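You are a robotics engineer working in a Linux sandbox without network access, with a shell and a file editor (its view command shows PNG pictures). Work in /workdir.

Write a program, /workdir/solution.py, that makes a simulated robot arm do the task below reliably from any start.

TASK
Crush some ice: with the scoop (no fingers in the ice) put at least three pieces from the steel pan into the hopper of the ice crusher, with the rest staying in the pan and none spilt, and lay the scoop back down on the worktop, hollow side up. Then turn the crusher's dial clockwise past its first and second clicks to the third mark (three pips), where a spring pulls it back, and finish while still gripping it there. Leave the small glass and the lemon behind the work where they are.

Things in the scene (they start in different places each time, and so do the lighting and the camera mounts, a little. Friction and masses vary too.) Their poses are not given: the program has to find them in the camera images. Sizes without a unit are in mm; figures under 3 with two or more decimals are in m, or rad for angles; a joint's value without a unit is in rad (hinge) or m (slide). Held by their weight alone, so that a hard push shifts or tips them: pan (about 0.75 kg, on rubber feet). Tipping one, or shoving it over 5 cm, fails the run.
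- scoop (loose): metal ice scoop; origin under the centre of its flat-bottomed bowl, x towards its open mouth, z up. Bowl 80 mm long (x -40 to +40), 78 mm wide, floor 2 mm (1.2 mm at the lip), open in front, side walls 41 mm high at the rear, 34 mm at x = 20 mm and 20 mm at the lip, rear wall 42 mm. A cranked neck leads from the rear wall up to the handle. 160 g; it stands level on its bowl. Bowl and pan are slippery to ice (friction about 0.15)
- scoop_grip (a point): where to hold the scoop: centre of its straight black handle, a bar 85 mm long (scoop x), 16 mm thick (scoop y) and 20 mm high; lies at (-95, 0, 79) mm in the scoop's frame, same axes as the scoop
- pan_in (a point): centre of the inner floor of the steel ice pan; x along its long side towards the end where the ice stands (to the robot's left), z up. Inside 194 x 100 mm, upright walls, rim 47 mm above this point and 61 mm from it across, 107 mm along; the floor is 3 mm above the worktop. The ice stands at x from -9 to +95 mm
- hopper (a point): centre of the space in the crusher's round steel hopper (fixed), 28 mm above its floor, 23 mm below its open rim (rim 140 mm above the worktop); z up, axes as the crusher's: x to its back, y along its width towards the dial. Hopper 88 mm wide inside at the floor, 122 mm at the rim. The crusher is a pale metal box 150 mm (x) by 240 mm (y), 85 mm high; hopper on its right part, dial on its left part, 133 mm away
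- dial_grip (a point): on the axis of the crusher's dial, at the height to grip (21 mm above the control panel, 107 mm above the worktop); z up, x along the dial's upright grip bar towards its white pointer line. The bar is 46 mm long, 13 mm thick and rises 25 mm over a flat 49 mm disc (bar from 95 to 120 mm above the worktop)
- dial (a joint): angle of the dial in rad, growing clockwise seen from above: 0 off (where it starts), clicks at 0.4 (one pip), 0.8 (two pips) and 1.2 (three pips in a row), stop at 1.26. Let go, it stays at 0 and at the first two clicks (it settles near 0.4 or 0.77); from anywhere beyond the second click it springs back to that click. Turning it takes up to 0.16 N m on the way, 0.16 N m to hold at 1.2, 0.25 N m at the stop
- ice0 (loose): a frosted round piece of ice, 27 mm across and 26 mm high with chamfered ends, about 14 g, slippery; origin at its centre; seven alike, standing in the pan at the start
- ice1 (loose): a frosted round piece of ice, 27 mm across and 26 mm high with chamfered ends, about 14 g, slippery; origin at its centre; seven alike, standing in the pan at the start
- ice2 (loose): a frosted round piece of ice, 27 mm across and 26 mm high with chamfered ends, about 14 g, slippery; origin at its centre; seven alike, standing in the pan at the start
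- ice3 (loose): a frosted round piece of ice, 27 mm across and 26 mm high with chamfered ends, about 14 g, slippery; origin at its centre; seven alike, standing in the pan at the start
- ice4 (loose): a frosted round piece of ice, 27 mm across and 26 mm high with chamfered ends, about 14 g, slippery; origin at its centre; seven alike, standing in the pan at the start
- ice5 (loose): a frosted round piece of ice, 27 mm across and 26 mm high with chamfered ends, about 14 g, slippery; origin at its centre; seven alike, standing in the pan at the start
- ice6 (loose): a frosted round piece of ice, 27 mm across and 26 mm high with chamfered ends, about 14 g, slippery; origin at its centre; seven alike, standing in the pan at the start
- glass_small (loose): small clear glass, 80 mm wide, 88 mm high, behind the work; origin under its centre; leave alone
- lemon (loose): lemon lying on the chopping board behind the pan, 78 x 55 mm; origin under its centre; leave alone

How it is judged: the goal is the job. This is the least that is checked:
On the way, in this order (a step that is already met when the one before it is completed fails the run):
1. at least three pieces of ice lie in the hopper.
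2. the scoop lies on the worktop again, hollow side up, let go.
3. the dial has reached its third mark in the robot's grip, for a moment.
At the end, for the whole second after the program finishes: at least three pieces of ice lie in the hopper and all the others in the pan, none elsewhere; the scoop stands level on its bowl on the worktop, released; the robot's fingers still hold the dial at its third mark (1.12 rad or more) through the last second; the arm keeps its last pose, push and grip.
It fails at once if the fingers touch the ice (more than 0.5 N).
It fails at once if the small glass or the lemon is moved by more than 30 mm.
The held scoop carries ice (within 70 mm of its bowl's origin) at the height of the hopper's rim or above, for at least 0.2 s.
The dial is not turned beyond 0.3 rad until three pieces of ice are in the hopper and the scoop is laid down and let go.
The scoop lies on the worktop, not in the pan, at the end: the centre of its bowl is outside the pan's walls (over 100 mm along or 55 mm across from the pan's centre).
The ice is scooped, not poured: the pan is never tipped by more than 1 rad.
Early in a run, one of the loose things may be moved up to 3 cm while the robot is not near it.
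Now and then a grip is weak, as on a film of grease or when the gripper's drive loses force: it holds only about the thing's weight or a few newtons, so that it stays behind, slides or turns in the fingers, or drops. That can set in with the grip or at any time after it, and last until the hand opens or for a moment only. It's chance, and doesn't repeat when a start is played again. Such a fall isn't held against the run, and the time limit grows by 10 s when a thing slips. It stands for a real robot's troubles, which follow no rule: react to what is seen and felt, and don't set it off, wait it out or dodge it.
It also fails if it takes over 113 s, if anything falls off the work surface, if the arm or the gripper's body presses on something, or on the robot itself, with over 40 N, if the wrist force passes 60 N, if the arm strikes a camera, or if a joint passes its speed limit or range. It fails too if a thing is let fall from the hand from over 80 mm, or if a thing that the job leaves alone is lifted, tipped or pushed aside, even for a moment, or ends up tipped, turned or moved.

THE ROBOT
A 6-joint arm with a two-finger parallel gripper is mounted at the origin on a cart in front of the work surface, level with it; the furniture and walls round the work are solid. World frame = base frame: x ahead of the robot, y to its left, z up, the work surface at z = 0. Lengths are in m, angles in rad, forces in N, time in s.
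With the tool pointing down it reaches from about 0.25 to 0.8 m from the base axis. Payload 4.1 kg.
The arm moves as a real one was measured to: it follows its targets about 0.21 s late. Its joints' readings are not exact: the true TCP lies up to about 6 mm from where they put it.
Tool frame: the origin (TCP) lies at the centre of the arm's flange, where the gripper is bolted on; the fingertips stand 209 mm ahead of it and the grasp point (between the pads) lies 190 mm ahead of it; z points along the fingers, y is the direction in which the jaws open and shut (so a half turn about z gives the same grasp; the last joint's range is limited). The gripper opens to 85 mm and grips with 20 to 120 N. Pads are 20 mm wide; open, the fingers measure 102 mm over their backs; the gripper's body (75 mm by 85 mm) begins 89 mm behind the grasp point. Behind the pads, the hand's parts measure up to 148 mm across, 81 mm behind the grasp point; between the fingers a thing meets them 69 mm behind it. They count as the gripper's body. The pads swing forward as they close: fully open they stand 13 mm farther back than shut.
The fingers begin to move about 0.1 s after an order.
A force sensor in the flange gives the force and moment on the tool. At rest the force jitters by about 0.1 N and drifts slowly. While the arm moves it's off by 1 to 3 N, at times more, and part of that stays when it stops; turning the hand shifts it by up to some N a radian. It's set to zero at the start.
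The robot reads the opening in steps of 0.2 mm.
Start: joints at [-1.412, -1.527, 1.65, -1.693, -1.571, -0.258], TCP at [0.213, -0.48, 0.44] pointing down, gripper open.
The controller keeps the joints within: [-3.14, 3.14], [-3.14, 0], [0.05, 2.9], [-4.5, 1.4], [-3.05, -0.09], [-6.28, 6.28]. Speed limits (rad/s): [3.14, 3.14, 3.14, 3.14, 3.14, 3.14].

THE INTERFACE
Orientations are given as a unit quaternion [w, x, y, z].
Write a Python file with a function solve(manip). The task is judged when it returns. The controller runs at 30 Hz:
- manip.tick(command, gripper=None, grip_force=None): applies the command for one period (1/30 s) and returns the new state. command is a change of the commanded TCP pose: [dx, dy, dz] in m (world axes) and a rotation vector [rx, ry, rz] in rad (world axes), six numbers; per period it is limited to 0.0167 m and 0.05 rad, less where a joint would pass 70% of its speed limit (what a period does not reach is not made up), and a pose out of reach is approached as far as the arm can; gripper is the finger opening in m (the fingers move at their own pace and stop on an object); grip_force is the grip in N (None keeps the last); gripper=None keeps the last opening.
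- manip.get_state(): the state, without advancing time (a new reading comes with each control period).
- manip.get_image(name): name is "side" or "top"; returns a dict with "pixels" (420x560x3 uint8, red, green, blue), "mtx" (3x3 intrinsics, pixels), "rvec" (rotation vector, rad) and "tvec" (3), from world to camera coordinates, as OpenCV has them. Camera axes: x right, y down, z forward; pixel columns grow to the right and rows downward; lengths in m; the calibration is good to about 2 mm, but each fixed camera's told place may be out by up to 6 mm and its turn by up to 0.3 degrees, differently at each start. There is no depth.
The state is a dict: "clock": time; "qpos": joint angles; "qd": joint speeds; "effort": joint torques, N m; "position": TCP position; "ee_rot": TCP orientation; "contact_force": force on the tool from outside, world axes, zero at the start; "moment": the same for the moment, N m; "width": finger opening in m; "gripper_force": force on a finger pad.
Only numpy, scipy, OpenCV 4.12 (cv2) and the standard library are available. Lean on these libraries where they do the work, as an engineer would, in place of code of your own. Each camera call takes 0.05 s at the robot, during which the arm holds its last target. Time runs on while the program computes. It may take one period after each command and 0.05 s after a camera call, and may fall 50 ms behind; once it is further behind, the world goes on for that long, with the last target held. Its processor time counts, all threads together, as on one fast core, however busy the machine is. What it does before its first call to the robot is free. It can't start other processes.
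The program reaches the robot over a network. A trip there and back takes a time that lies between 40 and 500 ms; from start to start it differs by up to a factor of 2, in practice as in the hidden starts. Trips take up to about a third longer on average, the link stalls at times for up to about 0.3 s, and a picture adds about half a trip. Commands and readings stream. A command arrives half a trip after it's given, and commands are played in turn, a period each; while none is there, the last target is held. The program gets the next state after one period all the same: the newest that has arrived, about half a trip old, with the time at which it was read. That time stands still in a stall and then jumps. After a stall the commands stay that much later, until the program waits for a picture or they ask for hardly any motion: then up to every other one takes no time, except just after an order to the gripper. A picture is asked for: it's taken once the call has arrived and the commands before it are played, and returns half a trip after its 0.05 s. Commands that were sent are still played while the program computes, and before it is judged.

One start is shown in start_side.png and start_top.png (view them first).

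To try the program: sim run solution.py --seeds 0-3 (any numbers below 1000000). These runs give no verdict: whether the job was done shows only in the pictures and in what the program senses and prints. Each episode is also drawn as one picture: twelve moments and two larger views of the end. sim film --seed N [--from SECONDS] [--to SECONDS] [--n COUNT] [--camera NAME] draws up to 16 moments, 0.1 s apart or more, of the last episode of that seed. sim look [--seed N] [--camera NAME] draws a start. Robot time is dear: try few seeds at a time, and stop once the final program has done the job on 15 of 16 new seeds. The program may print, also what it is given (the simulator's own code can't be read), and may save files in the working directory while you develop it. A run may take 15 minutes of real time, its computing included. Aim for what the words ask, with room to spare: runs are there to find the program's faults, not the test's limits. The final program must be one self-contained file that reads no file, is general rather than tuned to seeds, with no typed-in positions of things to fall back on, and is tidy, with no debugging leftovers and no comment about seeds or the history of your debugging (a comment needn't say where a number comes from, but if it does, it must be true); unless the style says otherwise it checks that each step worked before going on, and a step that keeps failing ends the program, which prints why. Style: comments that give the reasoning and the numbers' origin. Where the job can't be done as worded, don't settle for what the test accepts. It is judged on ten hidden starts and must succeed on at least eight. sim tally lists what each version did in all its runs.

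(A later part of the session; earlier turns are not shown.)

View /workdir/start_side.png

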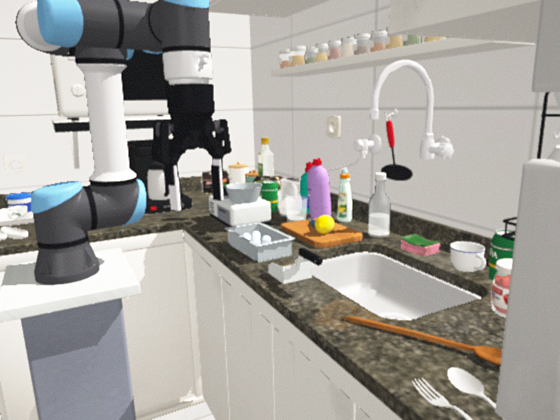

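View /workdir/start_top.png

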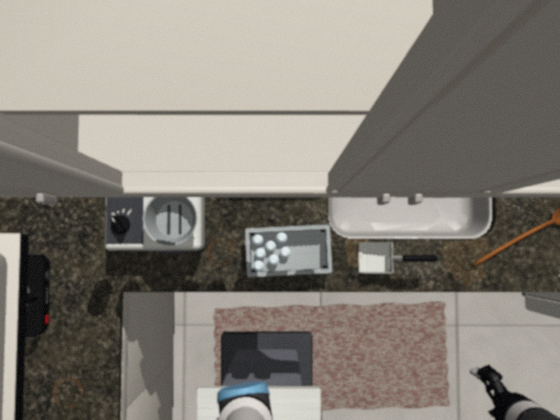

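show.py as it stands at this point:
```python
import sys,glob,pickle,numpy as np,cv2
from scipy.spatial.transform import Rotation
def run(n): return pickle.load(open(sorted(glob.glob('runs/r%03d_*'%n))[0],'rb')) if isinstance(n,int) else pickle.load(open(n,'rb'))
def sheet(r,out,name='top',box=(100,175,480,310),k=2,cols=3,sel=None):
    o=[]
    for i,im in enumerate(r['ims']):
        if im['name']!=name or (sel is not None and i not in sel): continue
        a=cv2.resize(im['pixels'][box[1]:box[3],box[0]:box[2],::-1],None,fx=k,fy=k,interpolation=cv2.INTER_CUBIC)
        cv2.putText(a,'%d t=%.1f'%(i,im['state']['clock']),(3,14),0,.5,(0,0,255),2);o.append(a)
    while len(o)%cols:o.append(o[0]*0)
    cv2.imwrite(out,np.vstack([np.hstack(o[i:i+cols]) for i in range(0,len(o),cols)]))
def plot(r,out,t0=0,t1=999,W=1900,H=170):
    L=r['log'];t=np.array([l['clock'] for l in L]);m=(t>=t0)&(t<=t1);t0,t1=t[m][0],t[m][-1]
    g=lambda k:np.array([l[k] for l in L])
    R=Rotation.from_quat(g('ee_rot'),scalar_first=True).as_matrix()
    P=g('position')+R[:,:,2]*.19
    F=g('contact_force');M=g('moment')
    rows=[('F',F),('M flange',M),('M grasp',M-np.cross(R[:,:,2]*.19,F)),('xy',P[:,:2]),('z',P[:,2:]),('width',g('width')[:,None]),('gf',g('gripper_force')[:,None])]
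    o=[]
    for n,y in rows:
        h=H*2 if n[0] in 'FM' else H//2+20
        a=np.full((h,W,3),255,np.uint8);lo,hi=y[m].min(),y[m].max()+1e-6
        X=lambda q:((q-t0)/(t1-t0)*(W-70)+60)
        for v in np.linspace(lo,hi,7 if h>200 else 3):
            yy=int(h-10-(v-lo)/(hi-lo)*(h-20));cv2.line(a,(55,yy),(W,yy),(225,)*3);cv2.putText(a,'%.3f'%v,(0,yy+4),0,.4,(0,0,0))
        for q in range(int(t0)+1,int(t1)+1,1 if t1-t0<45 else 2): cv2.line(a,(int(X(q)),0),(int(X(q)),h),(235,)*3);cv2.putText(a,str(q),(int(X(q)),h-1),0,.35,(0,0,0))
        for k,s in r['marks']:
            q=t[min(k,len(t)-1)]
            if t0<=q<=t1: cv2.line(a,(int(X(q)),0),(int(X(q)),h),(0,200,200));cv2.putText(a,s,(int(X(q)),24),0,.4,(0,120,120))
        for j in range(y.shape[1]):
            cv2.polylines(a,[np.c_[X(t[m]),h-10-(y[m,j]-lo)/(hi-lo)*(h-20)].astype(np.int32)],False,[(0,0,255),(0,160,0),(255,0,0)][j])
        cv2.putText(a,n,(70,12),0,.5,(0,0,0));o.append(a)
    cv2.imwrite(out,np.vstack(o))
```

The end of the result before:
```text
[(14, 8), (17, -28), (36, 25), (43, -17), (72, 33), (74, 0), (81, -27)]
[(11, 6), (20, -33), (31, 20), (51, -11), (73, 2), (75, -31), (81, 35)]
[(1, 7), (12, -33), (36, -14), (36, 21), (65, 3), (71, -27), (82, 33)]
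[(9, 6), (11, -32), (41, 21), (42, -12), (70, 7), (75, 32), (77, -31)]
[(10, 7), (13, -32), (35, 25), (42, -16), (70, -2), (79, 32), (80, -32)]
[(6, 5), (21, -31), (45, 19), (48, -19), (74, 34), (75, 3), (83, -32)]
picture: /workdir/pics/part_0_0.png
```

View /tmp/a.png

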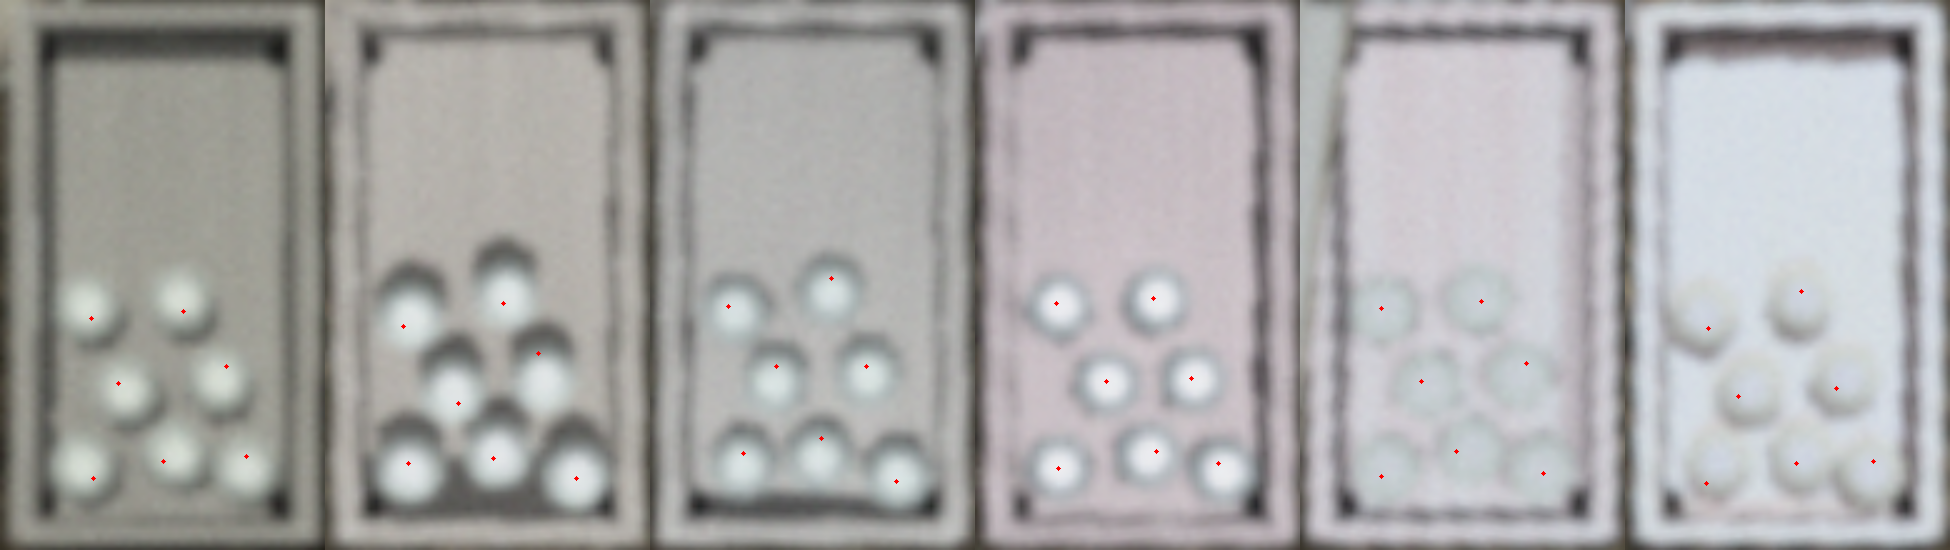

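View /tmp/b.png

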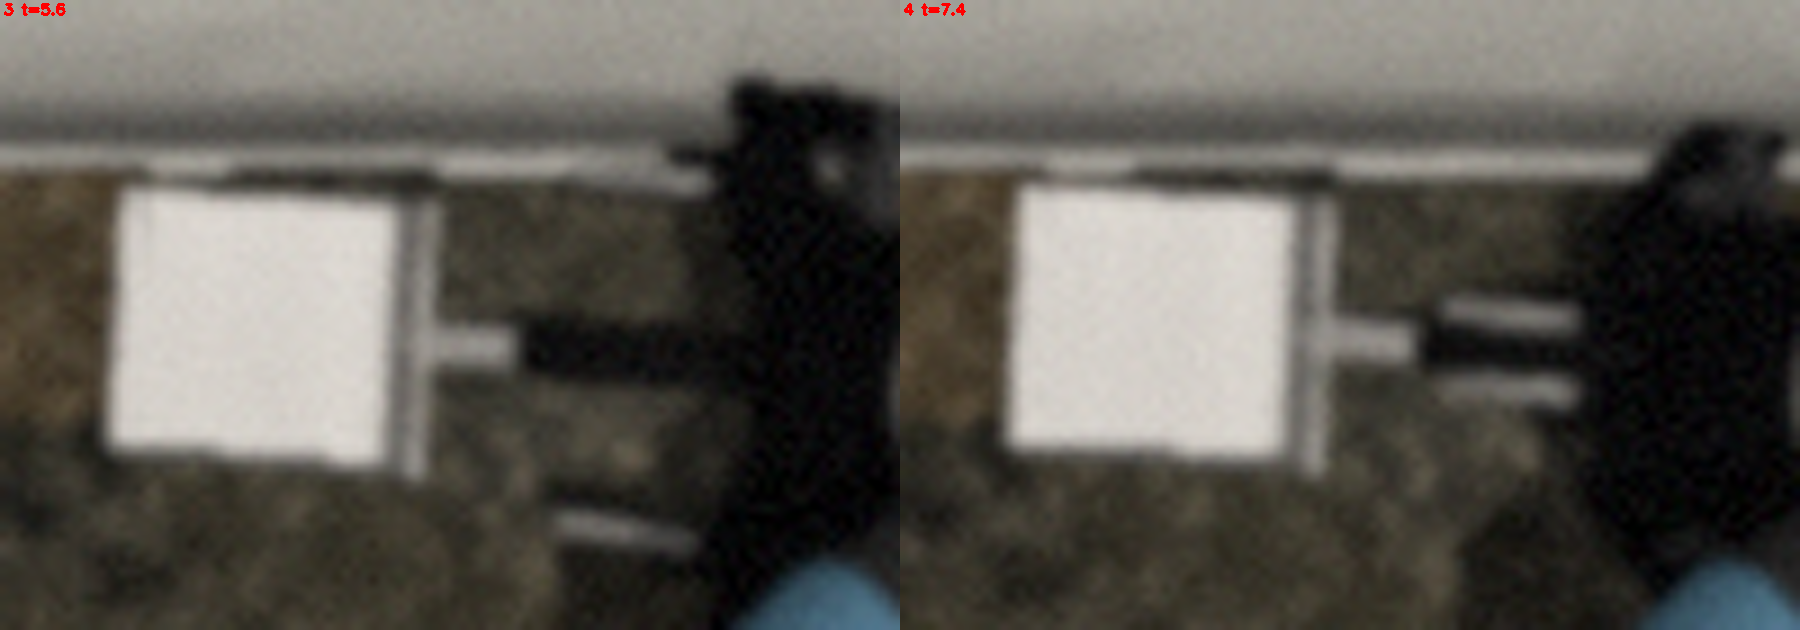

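```bash
cd /workdir; cat > s2d.py <<'E'
import numpy as np
BASE=np.array([(14,-31),(9,6),(43,-14),(42,22),(77,-31),(73,4),(79,33)],float)
I,J=np.triu_indices(7,1)
A=np.zeros((21,7));A[range(21),I]=1;A[range(21),J]=-1
def layout(n,rng,rand=False):
    P=BASE+rng.uniform(-2.5,2.5,(n,7,2))
    if rand: P=np.stack([rng.uniform(5,83,(n,7)),rng.uniform(-36,36,(n,7))],-1)
    for _ in range(100):
        d=P[:,I]-P[:,J];r=np.linalg.norm(d,axis=2,keepdims=True);P+=np.einsum('pk,npd->nkd',A,d/r*np.maximum(27.2-r,0)*.4)
        P[...,0]=np.minimum(P[...,0],83.4);P[...,1]=P[...,1].clip(-36.4,36.4)
    return P[...,0]+1j*P[...,1]
def sim(pol,n=100,T=10,rl=9.,mu=.15,seed=0,rand=False,P=None):
    # units mm,N,s ; mass scaled
    rng=np.random.default_rng(seed);P=layout(n,rng,rand) if P is None else P.copy();V=0*P;W=np.zeros(P.shape);dt=.002;k=4.;m=6e-5;In=m*91;Wt=.137;R=13.5
    err=rng.normal(0,1.2,n);x=np.full(n,-12.);on=np.zeros(P.shape,bool);F=np.zeros(n);Ff=F.copy();prev=None
    def con(nrm,pen,vrel,spin):
        fn=np.where(pen>0,np.maximum(k*pen-.006*(vrel*nrm.conj()).real,0),0)
        t=1j*nrm;vt=(vrel*t.conj()).real-spin*R
        ft=-np.clip(vt*.004,-mu*fn,mu*fn)
        return fn*nrm+ft*t,-ft*R
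    for it in range(int(T/dt)):
        t=it*dt
        if it%16==0: vx,s,psi,th=pol(t,x,Ff);s=s+err;psi=psi+0*x;th=th+0*x
        if it==0: ss,pp=s.copy(),psi.copy()
        x=x+vx*dt; ss+=(s-ss)*dt*15;pp+=(psi-pp)*dt*15
        Lb=np.minimum(80*np.cos(th),47/np.tan(th+1e-3))
        lo=-50+39*np.cos(pp)+np.maximum(0,Lb*np.sin(pp));hi=50-39*np.cos(pp)+np.minimum(0,Lb*np.sin(pp))
        C=(x-Ff/2.5+1j*ss.clip(lo,hi))[:,None];e=np.exp(1j*pp)[:,None]
        vs=0*C if prev is None else (C-prev)/dt;prev=C
        f=0*P;tq=0*W
        d=P@A.T;r=abs(d);a,b=con(d/r,2*R-r,V@A.T,W@abs(A).T);f+=a@A;tq+=b@abs(A)
        a,b=con(-1+0j,P.real+R-97,V,W);f+=a;tq+=b
        sg=np.sign(P.imag);a,b=con(-1j*sg,abs(P.imag)+R-50,V,W);f+=a;tq+=b
        q=(P-C)/e;ov=(20*np.sin(th))[:,None];sg=np.sign(q.imag)
        c=np.minimum(q.real,ov)+1j*sg*abs(q.imag).clip(37,39);d=q-c;r=abs(d)+1e-9
        a,b=con(d/r*e,R-r,V-vs,W);tq+=b;fs=a
        ins=abs(q.imag)<39;u=rl-q.real;sl=(Wt*np.tan(th))[:,None]
        lipf=np.where(u<1.5,np.clip(u*1.5,0,.16+.5*sl),np.where(q.real>0,.5*sl+.01,sl))*ins
        vt=((V-vs)/e).imag
        fs=fs+e*(lipf-1j*np.clip(vt*.004,-mu*lipf,mu*lipf))+np.where(ins&(q.real<-66),(-66-q.real)*k,0)*e
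        f+=fs;F=fs.real.sum(1);Ff+=(F-Ff)*dt*10
        vr=V-np.where(ins&(q.real<0),vs,0);f-=vr/np.maximum(abs(vr),2)*.15*Wt+vr*3e-4;tq-=np.clip(W*.2,-.1,.1)
        V+=f/m*dt;W+=tq/In*dt;P+=V*dt
    return (ins&(q.real<-2)).sum(1),x,P
def adv(x,F,v=18,xm=82): return np.where(x>xm,0,np.clip(v*(1-F/2.5),-5,v))
def rep(name,pol,**k):
    c,x,P=sim(pol,**k);print(name,'P>=3 %.2f'%np.mean(c>=3),np.bincount(c,minlength=8),'x',np.round(np.percentile(x,[10,50,90])),flush=True)
E
cat > st1.py <<'E'
from s2d import *
from multiprocessing import Pool
ip=np.interp
def wig(t,x,s0,th0,As,Ap,per,xw,xt=30):
    w=np.clip(1.6*np.sin(2*np.pi*t/per),-1,1); g=ip(x,[xw-6,xw],[0,1])
    return s0*(1-g)+g*As*w,-g*Ap*w,ip(x,[xt,xt+15],[th0,.07])
C={}
for s0,th0 in [(0,.07),(-9,.07),(9,.07),(0,.55),(-9,.55),(9,.55)]:
    C['straight %g %g'%(s0,th0)]=lambda t,x,F,s0=s0,th0=th0:(adv(x,F),*wig(t,x,s0,th0,0,0,2,200))
for s0,th0 in [(-9,.07),(-9,.55)]:
  for As,Ap in [(10,0),(7,.05),(5,.08),(3,.11),(10,-.07),(0,.13)]:
    for xw in (10,38):
      C['wig %g %g A %g %g xw %g'%(s0,th0,As,Ap,xw)]=lambda t,x,F,a=(s0,th0,As,Ap,1.6,xw):(adv(x,F),*wig(t,x,*a))
for s1 in (0,5,10):
  for th in (.3,.55):
    C['shift %g %g'%(s1,th)]=lambda t,x,F,s1=s1,th=th:(adv(x,F),ip(x,[3,14],[-9,s1]),0,ip(x,[35,55],[th,.07]))
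def f(n): rep(n,C[n],n=60,T=9)
Pool(4).map(f,list(C),1)
E
time OMP_NUM_THREADS=1 OPENBLAS_NUM_THREADS=1 python3 st1.py | sort
```

```text
multiprocessing.pool.RemoteTraceback: 
"""
Traceback (most recent call last):
  File "/workdir/st1.py", line 17, in f
    def f(n): rep(n,C[n],n=60,T=9)
              ~~~^^^^^^^^^^^^^^^^^
  File "/workdir/s2d.py", line 47, in rep
    c,x,P=sim(pol,**k);print(name,'P>=3 %.2f'%np.mean(c>=3),np.bincount(c,minlength=8),'x',np.round(np.percentile(x,[10,50,90])),flush=True)
          ~~~^^^^^^^^^
  File "/workdir/s2d.py", line 32, in sim
    a,b=con(-1+0j,P.real+R-97,V,W);f+=a;tq+=b
        ~~~^^^^^^^^^^^^^^^^^^^^^^^
  File "/workdir/s2d.py", line 17, in con
    fn=np.where(pen>0,np.maximum(k*pen-.006*(vrel*nrm.conj()).real,0),0)
                                                  ^^^^^^^^
AttributeError: 'complex' object has no attribute 'conj'
"""

The above exception was the direct cause of the following exception:

Traceback (most recent call last):
  File "/workdir/st1.py", line 18, in <module>
    Pool(4).map(f,list(C),1)
    ~~~~~~~~~~~^^^^^^^^^^^^^
AttributeError: 'complex' object has no attribute 'conj'

real	0m0.345s
user	0m0.773s
sys	0m0.072s
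```

```bash
cd /workdir; sed -i 's/nrm.conj()/np.conj(nrm)/; s/t.conj()/np.conj(t)/' s2d.py; time OMP_NUM_THREADS=1 OPENBLAS_NUM_THREADS=1 python3 st1.py | sort
```

```text
shift 0 0.3 P>=3 1.00 [ 0  0  0  1 59  0  0  0] x [71. 71. 76.]
shift 0 0.55 P>=3 1.00 [ 0  0  0  1 59  0  0  0] x [71. 71. 76.]
shift 10 0.3 P>=3 1.00 [ 0  0  0  8 52  0  0  0] x [73. 74. 75.]
shift 10 0.55 P>=3 1.00 [ 0  0  0  8 52  0  0  0] x [73. 74. 75.]
shift 5 0.3 P>=3 1.00 [ 0  0  0 59  1  0  0  0] x [71. 71. 71.]
shift 5 0.55 P>=3 1.00 [ 0  0  0 59  1  0  0  0] x [71. 71. 71.]
straight -9 0.07 P>=3 0.02 [58  1  0  0  1  0  0  0] x [45. 46. 47.]
straight -9 0.55 P>=3 0.38 [37  0  0  0 23  0  0  0] x [47. 48. 73.]
straight 0 0.07 P>=3 0.90 [ 6  0  0  1 53  0  0  0] x [68. 71. 76.]
straight 0 0.55 P>=3 0.98 [ 0  1  0  1 58  0  0  0] x [71. 71. 76.]
straight 9 0.07 P>=3 0.38 [36  1  0 21  2  0  0  0] x [46. 48. 73.]
straight 9 0.55 P>=3 0.63 [22  0  0 20 18  0  0  0] x [47. 72. 73.]
wig -9 0.07 A 0 0.13 xw 10 P>=3 1.00 [ 0  0  0  0  1 59  0  0] x [82. 82. 82.]
wig -9 0.07 A 0 0.13 xw 38 P>=3 1.00 [ 0  0  0  5  1 54  0  0] x [81. 82. 82.]
wig -9 0.07 A 10 -0.07 xw 10 P>=3 1.00 [ 0  0  0  0  2 58  0  0] x [82. 82. 82.]
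wig -9 0.07 A 10 -0.07 xw 38 P>=3 1.00 [ 0  0  0  0  0 60  0  0] x [82. 82. 82.]
wig -9 0.07 A 10 0 xw 10 P>=3 1.00 [ 0  0  0  0 60  0  0  0] x [76. 76. 76.]
wig -9 0.07 A 10 0 xw 38 P>=3 1.00 [ 0  0  0  0 60  0  0  0] x [76. 76. 76.]
wig -9 0.07 A 3 0.11 xw 10 P>=3 1.00 [ 0  0  0  0 60  0  0  0] x [76. 76. 76.]
wig -9 0.07 A 3 0.11 xw 38 P>=3 1.00 [ 0  0  0  4 56  0  0  0] x [76. 76. 76.]
wig -9 0.07 A 5 0.08 xw 10 P>=3 1.00 [ 0  0  0  0 60  0  0  0] x [76. 76. 76.]
wig -9 0.07 A 5 0.08 xw 38 P>=3 1.00 [ 0  0  0  0 60  0  0  0] x [76. 76. 76.]
wig -9 0.07 A 7 0.05 xw 10 P>=3 1.00 [ 0  0  0  0 60  0  0  0] x [76. 76. 76.]
wig -9 0.07 A 7 0.05 xw 38 P>=3 1.00 [ 0  0  0  2 58  0  0  0] x [76. 76. 76.]
wig -9 0.55 A 0 0.13 xw 10 P>=3 1.00 [ 0  0  0  0  1 59  0  0] x [82. 82. 82.]
wig -9 0.55 A 0 0.13 xw 38 P>=3 1.00 [ 0  0  0  0  1 59  0  0] x [82. 82. 82.]
wig -9 0.55 A 10 -0.07 xw 10 P>=3 1.00 [ 0  0  0  0  3 57  0  0] x [82. 82. 82.]
wig -9 0.55 A 10 -0.07 xw 38 P>=3 1.00 [ 0  0  0  0  2 58  0  0] x [82. 82. 82.]
wig -9 0.55 A 10 0 xw 10 P>=3 1.00 [ 0  0  0  0 57  3  0  0] x [76. 76. 76.]
wig -9 0.55 A 10 0 xw 38 P>=3 1.00 [ 0  0  0  0 58  2  0  0] x [76. 76. 76.]
wig -9 0.55 A 3 0.11 xw 10 P>=3 1.00 [ 0  0  0  0 60  0  0  0] x [76. 76. 76.]
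wig -9 0.55 A 3 0.11 xw 38 P>=3 1.00 [ 0  0  0  0 60  0  0  0] x [76. 76. 76.]
wig -9 0.55 A 5 0.08 xw 10 P>=3 1.00 [ 0  0  0  0 60  0  0  0] x [76. 76. 76.]
wig -9 0.55 A 5 0.08 xw 38 P>=3 1.00 [ 0  0  0  0 60  0  0  0] x [76. 76. 76.]
wig -9 0.55 A 7 0.05 xw 10 P>=3 1.00 [ 0  0  0  0 60  0  0  0] x [76. 76. 76.]
wig -9 0.55 A 7 0.05 xw 38 P>=3 1.00 [ 0  0  0  0 60  0  0  0] x [76. 76. 76.]

real	0m12.450s
user	0m49.029s
sys	0m0.061s
```

```bash
cd /workdir; python3 - <<'E'
s=open('s2d.py').read()
s=s.replace("def con(nrm,pen,vrel,spin):","mem={}\n    def con(key,nrm,pen,vrel,spin):")
s=s.replace("ft=-np.clip(vt*.004,-mu*fn,mu*fn)","ft=np.clip(mem.get(key,0)-vt*dt*2,-mu*fn,mu*fn);mem[key]=ft")
s=s.replace("con(d/r,2*R","con(0,d/r,2*R").replace("con(-1+0j","con(1,-1+0j").replace("con(-1j*sg","con(2,-1j*sg").replace("con(d/r*e","con(3,d/r*e")
s=s.replace("W+=tq/In*dt","W+=tq/In*dt*spin").replace("P=None):","P=None,spin=0):")
open('s2d.py','w').write(s)
s=open('st1.py').read()
s=s.replace("def f(n): rep(n,C[n],n=60,T=9)","import sys\ndef f(n): rep(n,C[n],n=60,T=9,**eval(sys.argv[1]))").replace("(10,-.07),","(10,-.07),(10,-.12),")
open('st1.py','w').write(s)
E
export OMP_NUM_THREADS=1 OPENBLAS_NUM_THREADS=1; for k in "dict(mu=.15)" "dict(mu=.25)" "dict(mu=.15,rand=True)"; do echo $k; python3 st1.py $k | sort; done
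```

```text
dict(mu=.15)
shift 0 0.3 P>=3 0.98 [ 1  0  0 59  0  0  0  0] x [70. 70. 70.]
shift 0 0.55 P>=3 1.00 [ 0  0  0 60  0  0  0  0] x [70. 70. 70.]
shift 10 0.3 P>=3 1.00 [ 0  0  0  8 52  0  0  0] x [73. 73. 75.]
shift 10 0.55 P>=3 1.00 [ 0  0  0  7 53  0  0  0] x [73. 73. 75.]
shift 5 0.3 P>=3 1.00 [ 0  0  0 58  2  0  0  0] x [71. 71. 71.]
shift 5 0.55 P>=3 1.00 [ 0  0  0 58  2  0  0  0] x [71. 71. 71.]
straight -9 0.07 P>=3 0.00 [60  0  0  0  0  0  0  0] x [45. 45. 47.]
straight -9 0.55 P>=3 0.18 [49  0  0  0 11  0  0  0] x [45. 45. 72.]
straight 0 0.07 P>=3 0.68 [16  3  0 41  0  0  0  0] x [44. 70. 70.]
straight 0 0.55 P>=3 0.78 [13  0  0 47  0  0  0  0] x [44. 70. 70.]
straight 9 0.07 P>=3 0.00 [60  0  0  0  0  0  0  0] x [45. 46. 47.]
straight 9 0.55 P>=3 0.00 [60  0  0  0  0  0  0  0] x [46. 46. 47.]
wig -9 0.07 A 0 0.13 xw 10 P>=3 0.90 [ 1  5  0 52  2  0  0  0] x [66. 69. 69.]
wig -9 0.07 A 0 0.13 xw 38 P>=3 0.67 [ 0 16  4 10 30  0  0  0] x [45. 69. 74.]
wig -9 0.07 A 10 -0.07 xw 10 P>=3 1.00 [ 0  0  0  0 60  0  0  0] x [76. 76. 76.]
wig -9 0.07 A 10 -0.07 xw 38 P>=3 0.88 [ 7  0  0  0 52  1  0  0] x [44. 76. 76.]
wig -9 0.07 A 10 -0.12 xw 10 P>=3 1.00 [ 0  0  0  0 60  0  0  0] x [70. 70. 76.]
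wig -9 0.07 A 10 -0.12 xw 38 P>=3 0.78 [13  0  0  0 46  1  0  0] x [43. 70. 77.]
wig -9 0.07 A 10 0 xw 10 P>=3 1.00 [ 0  0  0  0 60  0  0  0] x [76. 76. 76.]
wig -9 0.07 A 10 0 xw 38 P>=3 1.00 [ 0  0  0  0 60  0  0  0] x [76. 76. 76.]
wig -9 0.07 A 3 0.11 xw 10 P>=3 0.97 [ 1  1  0  2 56  0  0  0] x [71. 74. 75.]
wig -9 0.07 A 3 0.11 xw 38 P>=3 0.55 [ 0 21  6  3 30  0  0  0] x [58. 63. 76.]
wig -9 0.07 A 5 0.08 xw 10 P>=3 1.00 [ 0  0  0  0 60  0  0  0] x [76. 76. 76.]
wig -9 0.07 A 5 0.08 xw 38 P>=3 1.00 [ 0  0  0  0 60  0  0  0] x [76. 76. 76.]
wig -9 0.07 A 7 0.05 xw 10 P>=3 1.00 [ 0  0  0  0 60  0  0  0] x [76. 76. 76.]
wig -9 0.07 A 7 0.05 xw 38 P>=3 0.98 [ 0  1  0  0 59  0  0  0] x [76. 76. 76.]
wig -9 0.55 A 0 0.13 xw 10 P>=3 0.95 [ 1  2  0 55  2  0  0  0] x [69. 69. 69.]
wig -9 0.55 A 0 0.13 xw 38 P>=3 0.68 [ 0 18  1 39  2  0  0  0] x [44. 69. 69.]
wig -9 0.55 A 10 -0.07 xw 10 P>=3 1.00 [ 0  0  0  0 60  0  0  0] x [71. 76. 76.]
wig -9 0.55 A 10 -0.07 xw 38 P>=3 1.00 [ 0  0  0  0 60  0  0  0] x [76. 76. 76.]
wig -9 0.55 A 10 -0.12 xw 10 P>=3 1.00 [ 0  0  0  0 60  0  0  0] x [70. 70. 77.]
wig -9 0.55 A 10 -0.12 xw 38 P>=3 1.00 [ 0  0  0 11 49  0  0  0] x [70. 70. 76.]
wig -9 0.55 A 10 0 xw 10 P>=3 1.00 [ 0  0  0  0 60  0  0  0] x [76. 76. 76.]
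wig -9 0.55 A 10 0 xw 38 P>=3 1.00 [ 0  0  0  0 60  0  0  0] x [76. 76. 76.]
wig -9 0.55 A 3 0.11 xw 10 P>=3 0.98 [ 0  1  0  0 59  0  0  0] x [74. 74. 75.]
wig -9 0.55 A 3 0.11 xw 38 P>=3 0.97 [ 2  0  0  0 58  0  0  0] x [71. 74. 74.]
wig -9 0.55 A 5 0.08 xw 10 P>=3 1.00 [ 0  0  0  0 60  0  0  0] x [76. 76. 76.]
wig -9 0.55 A 5 0.08 xw 38 P>=3 1.00 [ 0  0  0  0 60  0  0  0] x [76. 76. 76.]
wig -9 0.55 A 7 0.05 xw 10 P>=3 1.00 [ 0  0  0  0 60  0  0  0] x [76. 76. 76.]
wig -9 0.55 A 7 0.05 xw 38 P>=3 1.00 [ 0  0  0  0 60  0  0  0] x [76. 76. 76.]
dict(mu=.25)
shift 0 0.3 P>=3 0.77 [ 8  3  3 17 29  0  0  0] x [42. 70. 71.]
shift 0 0.55 P>=3 0.75 [ 3  6  6 24 21  0  0  0] x [48. 70. 71.]
shift 10 0.3 P>=3 0.93 [ 0  2  2  4 52  0  0  0] x [71. 73. 74.]
shift 10 0.55 P>=3 0.87 [ 0  7  1  3 49  0  0  0] x [51. 73. 74.]
shift 5 0.3 P>=3 0.50 [ 0 30  0  5 25  0  0  0] x [47. 61. 71.]
shift 5 0.55 P>=3 0.48 [ 4 27  0  8 21  0  0  0] x [46. 47. 71.]
straight -9 0.07 P>=3 0.00 [60  0  0  0  0  0  0  0] x [44. 45. 46.]
straight -9 0.55 P>=3 0.02 [59  0  0  0  1  0  0  0] x [44. 45. 45.]
straight 0 0.07 P>=3 0.18 [45  4  0 11  0  0  0  0] x [41. 44. 70.]
straight 0 0.55 P>=3 0.58 [12 12  1 31  4  0  0  0] x [44. 70. 70.]
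straight 9 0.07 P>=3 0.00 [59  1  0  0  0  0  0  0] x [45. 46. 47.]
straight 9 0.55 P>=3 0.00 [57  3  0  0  0  0  0  0] x [46. 46. 47.]
wig -9 0.07 A 0 0.13 xw 10 P>=3 0.90 [ 0  6  0 51  3  0  0  0] x [66. 69. 69.]
wig -9 0.07 A 0 0.13 xw 38 P>=3 0.43 [18 11  5  4 22  0  0  0] x [40. 50. 69.]
wig -9 0.07 A 10 -0.07 xw 10 P>=3 1.00 [ 0  0  0  0 60  0  0  0] x [71. 76. 76.]
wig -9 0.07 A 10 -0.07 xw 38 P>=3 0.95 [ 3  0  0  0 57  0  0  0] x [70. 72. 76.]
wig -9 0.07 A 10 -0.12 xw 10 P>=3 1.00 [ 0  0  0  0 60  0  0  0] x [70. 70. 77.]
wig -9 0.07 A 10 -0.12 xw 38 P>=3 0.98 [ 1  0  0  0 58  1  0  0] x [69. 70. 76.]
wig -9 0.07 A 10 0 xw 10 P>=3 0.88 [ 0  5  2  0 53  0  0  0] x [55. 76. 76.]
wig -9 0.07 A 10 0 xw 38 P>=3 0.53 [ 0 20  8  2 30  0  0  0] x [52. 63. 76.]
wig -9 0.07 A 3 0.11 xw 10 P>=3 0.92 [ 1  4  0 36 19  0  0  0] x [69. 70. 70.]
wig -9 0.07 A 3 0.11 xw 38 P>=3 0.37 [23 13  2  3 19  0  0  0] x [43. 52. 70.]
wig -9 0.07 A 5 0.08 xw 10 P>=3 0.98 [ 0  1  0  0 59  0  0  0] x [73. 76. 76.]
wig -9 0.07 A 5 0.08 xw 38 P>=3 0.83 [ 0  7  3  0 50  0  0  0] x [52. 73. 75.]
wig -9 0.07 A 7 0.05 xw 10 P>=3 0.98 [ 0  1  0  0 59  0  0  0] x [76. 76. 76.]
wig -9 0.07 A 7 0.05 xw 38 P>=3 0.98 [ 0  1  0  0 59  0  0  0] x [76. 76. 76.]
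wig -9 0.55 A 0 0.13 xw 10 P>=3 0.90 [ 0  6  0 49  5  0  0  0] x [66. 69. 69.]
wig -9 0.55 A 0 0.13 xw 38 P>=3 0.35 [ 0 37  2 19  2  0  0  0] x [44. 44. 69.]
wig -9 0.55 A 10 -0.07 xw 10 P>=3 1.00 [ 0  0  0  0 60  0  0  0] x [71. 75. 76.]
wig -9 0.55 A 10 -0.07 xw 38 P>=3 1.00 [ 0  0  0  0 60  0  0  0] x [71. 75. 76.]
wig -9 0.55 A 10 -0.12 xw 10 P>=3 1.00 [ 0  0  0  0 60  0  0  0] x [70. 70. 76.]
wig -9 0.55 A 10 -0.12 xw 38 P>=3 1.00 [ 0  0  0  0 60  0  0  0] x [69. 70. 70.]
wig -9 0.55 A 10 0 xw 10 P>=3 1.00 [ 0  0  0  0 60  0  0  0] x [76. 76. 76.]
wig -9 0.55 A 10 0 xw 38 P>=3 0.98 [ 0  1  0  0 59  0  0  0] x [76. 76. 76.]
wig -9 0.55 A 3 0.11 xw 10 P>=3 0.93 [ 0  4  0 35 21  0  0  0] x [70. 70. 70.]
wig -9 0.55 A 3 0.11 xw 38 P>=3 0.83 [ 5  5  0 36 14  0  0  0] x [44. 70. 70.]
wig -9 0.55 A 5 0.08 xw 10 P>=3 0.98 [ 0  1  0  0 59  0  0  0] x [73. 76. 76.]
wig -9 0.55 A 5 0.08 xw 38 P>=3 1.00 [ 0  0  0  0 60  0  0  0] x [73. 76. 76.]
wig -9 0.55 A 7 0.05 xw 10 P>=3 1.00 [ 0  0  0  0 60  0  0  0] x [76. 76. 76.]
wig -9 0.55 A 7 0.05 xw 38 P>=3 1.00 [ 0  0  0  0 60  0  0  0] x [76. 76. 76.]
dict(mu=.15,rand=True)
shift 0 0.3 P>=3 0.27 [12 25  7  9  7  0  0  0] x [41. 46. 70.]
shift 0 0.55 P>=3 0.32 [23 13  5  8 11  0  0  0] x [35. 54. 71.]
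shift 10 0.3 P>=3 0.43 [12 22  0  3 22  1  0  0] x [43. 59. 75.]
shift 10 0.55 P>=3 0.60 [14 10  0  8 28  0  0  0] x [38. 71. 74.]
shift 5 0.3 P>=3 0.38 [10 21  6 11 12  0  0  0] x [41. 57. 71.]
shift 5 0.55 P>=3 0.45 [16 13  4  9 18  0  0  0] x [36. 58. 71.]
straight -9 0.07 P>=3 0.40 [14 20  2  1 23  0  0  0] x [44. 58. 74.]
straight -9 0.55 P>=3 0.40 [14 18  4  2 21  1  0  0] x [45. 57. 74.]
straight 0 0.07 P>=3 0.15 [14 30  7  7  2  0  0  0] x [39. 45. 70.]
straight 0 0.55 P>=3 0.23 [13 26  7  5  9  0  0  0] x [43. 51. 71.]
straight 9 0.07 P>=3 0.30 [10 30  2  5 12  1  0  0] x [45. 53. 73.]
straight 9 0.55 P>=3 0.35 [ 9 26  4  6 15  0  0  0] x [45. 56. 73.]
wig -9 0.07 A 0 0.13 xw 10 P>=3 0.60 [ 1 16  7 22 14  0  0  0] x [44. 67. 71.]
wig -9 0.07 A 0 0.13 xw 38 P>=3 0.55 [ 6 17  4 18 15  0  0  0] x [44. 64. 74.]
wig -9 0.07 A 10 -0.07 xw 10 P>=3 0.97 [ 0  2  0  2 54  2  0  0] x [71. 76. 76.]
wig -9 0.07 A 10 -0.07 xw 38 P>=3 0.85 [ 7  2  0  3 47  1  0  0] x [44. 76. 76.]
wig -9 0.07 A 10 -0.12 xw 10 P>=3 0.98 [ 0  1  0  1 53  5  0  0] x [70. 77. 78.]
wig -9 0.07 A 10 -0.12 xw 38 P>=3 0.85 [ 8  1  0  2 45  4  0  0] x [43. 76. 78.]
wig -9 0.07 A 10 0 xw 10 P>=3 0.82 [ 1 10  0  8 40  1  0  0] x [51. 76. 76.]
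wig -9 0.07 A 10 0 xw 38 P>=3 0.70 [ 4 13  1  2 40  0  0  0] x [50. 76. 76.]
wig -9 0.07 A 3 0.11 xw 10 P>=3 0.58 [ 1 15  9 12 23  0  0  0] x [52. 64. 75.]
wig -9 0.07 A 3 0.11 xw 38 P>=3 0.72 [ 5  7  5 15 28  0  0  0] x [51. 67. 75.]
wig -9 0.07 A 5 0.08 xw 10 P>=3 0.58 [ 0 14 11  7 28  0  0  0] x [52. 62. 76.]
wig -9 0.07 A 5 0.08 xw 38 P>=3 0.58 [ 4 12  9  8 27  0  0  0] x [51. 62. 76.]
wig -9 0.07 A 7 0.05 xw 10 P>=3 0.42 [ 2 22 11  5 20  0  0  0] x [51. 60. 76.]
wig -9 0.07 A 7 0.05 xw 38 P>=3 0.50 [ 4 16 10  2 28  0  0  0] x [51. 61. 76.]
wig -9 0.55 A 0 0.13 xw 10 P>=3 0.62 [ 5 12  6 21 16  0  0  0] x [44. 66. 71.]
wig -9 0.55 A 0 0.13 xw 38 P>=3 0.58 [ 6 14  5 20 15  0  0  0] x [44. 65. 71.]
wig -9 0.55 A 10 -0.07 xw 10 P>=3 0.97 [ 2  0  0  1 57  0  0  0] x [75. 76. 76.]
wig -9 0.55 A 10 -0.07 xw 38 P>=3 0.92 [ 4  1  0  2 50  3  0  0] x [70. 76. 76.]
wig -9 0.55 A 10 -0.12 xw 10 P>=3 0.97 [ 2  0  0  7 50  1  0  0] x [69. 76. 78.]
wig -9 0.55 A 10 -0.12 xw 38 P>=3 0.92 [ 4  1  0  7 46  2  0  0] x [69. 76. 78.]
wig -9 0.55 A 10 0 xw 10 P>=3 0.90 [ 2  4  0  4 50  0  0  0] x [63. 76. 76.]
wig -9 0.55 A 10 0 xw 38 P>=3 0.75 [ 4 10  1  4 41  0  0  0] x [50. 76. 76.]
wig -9 0.55 A 3 0.11 xw 10 P>=3 0.70 [ 3  5 10 13 29  0  0  0] x [59. 65. 75.]
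wig -9 0.55 A 3 0.11 xw 38 P>=3 0.67 [ 5  9  6 14 26  0  0  0] x [51. 64. 74.]
wig -9 0.55 A 5 0.08 xw 10 P>=3 0.63 [ 2 10 10  6 32  0  0  0] x [59. 74. 76.]
wig -9 0.55 A 5 0.08 xw 38 P>=3 0.57 [ 4 14  8  5 29  0  0  0] x [51. 62. 76.]
wig -9 0.55 A 7 0.05 xw 10 P>=3 0.60 [ 2 11 11  4 32  0  0  0] x [58. 76. 76.]
wig -9 0.55 A 7 0.05 xw 38 P>=3 0.48 [ 4 15 12  2 26  1  0  0] x [50. 60. 76.]
```

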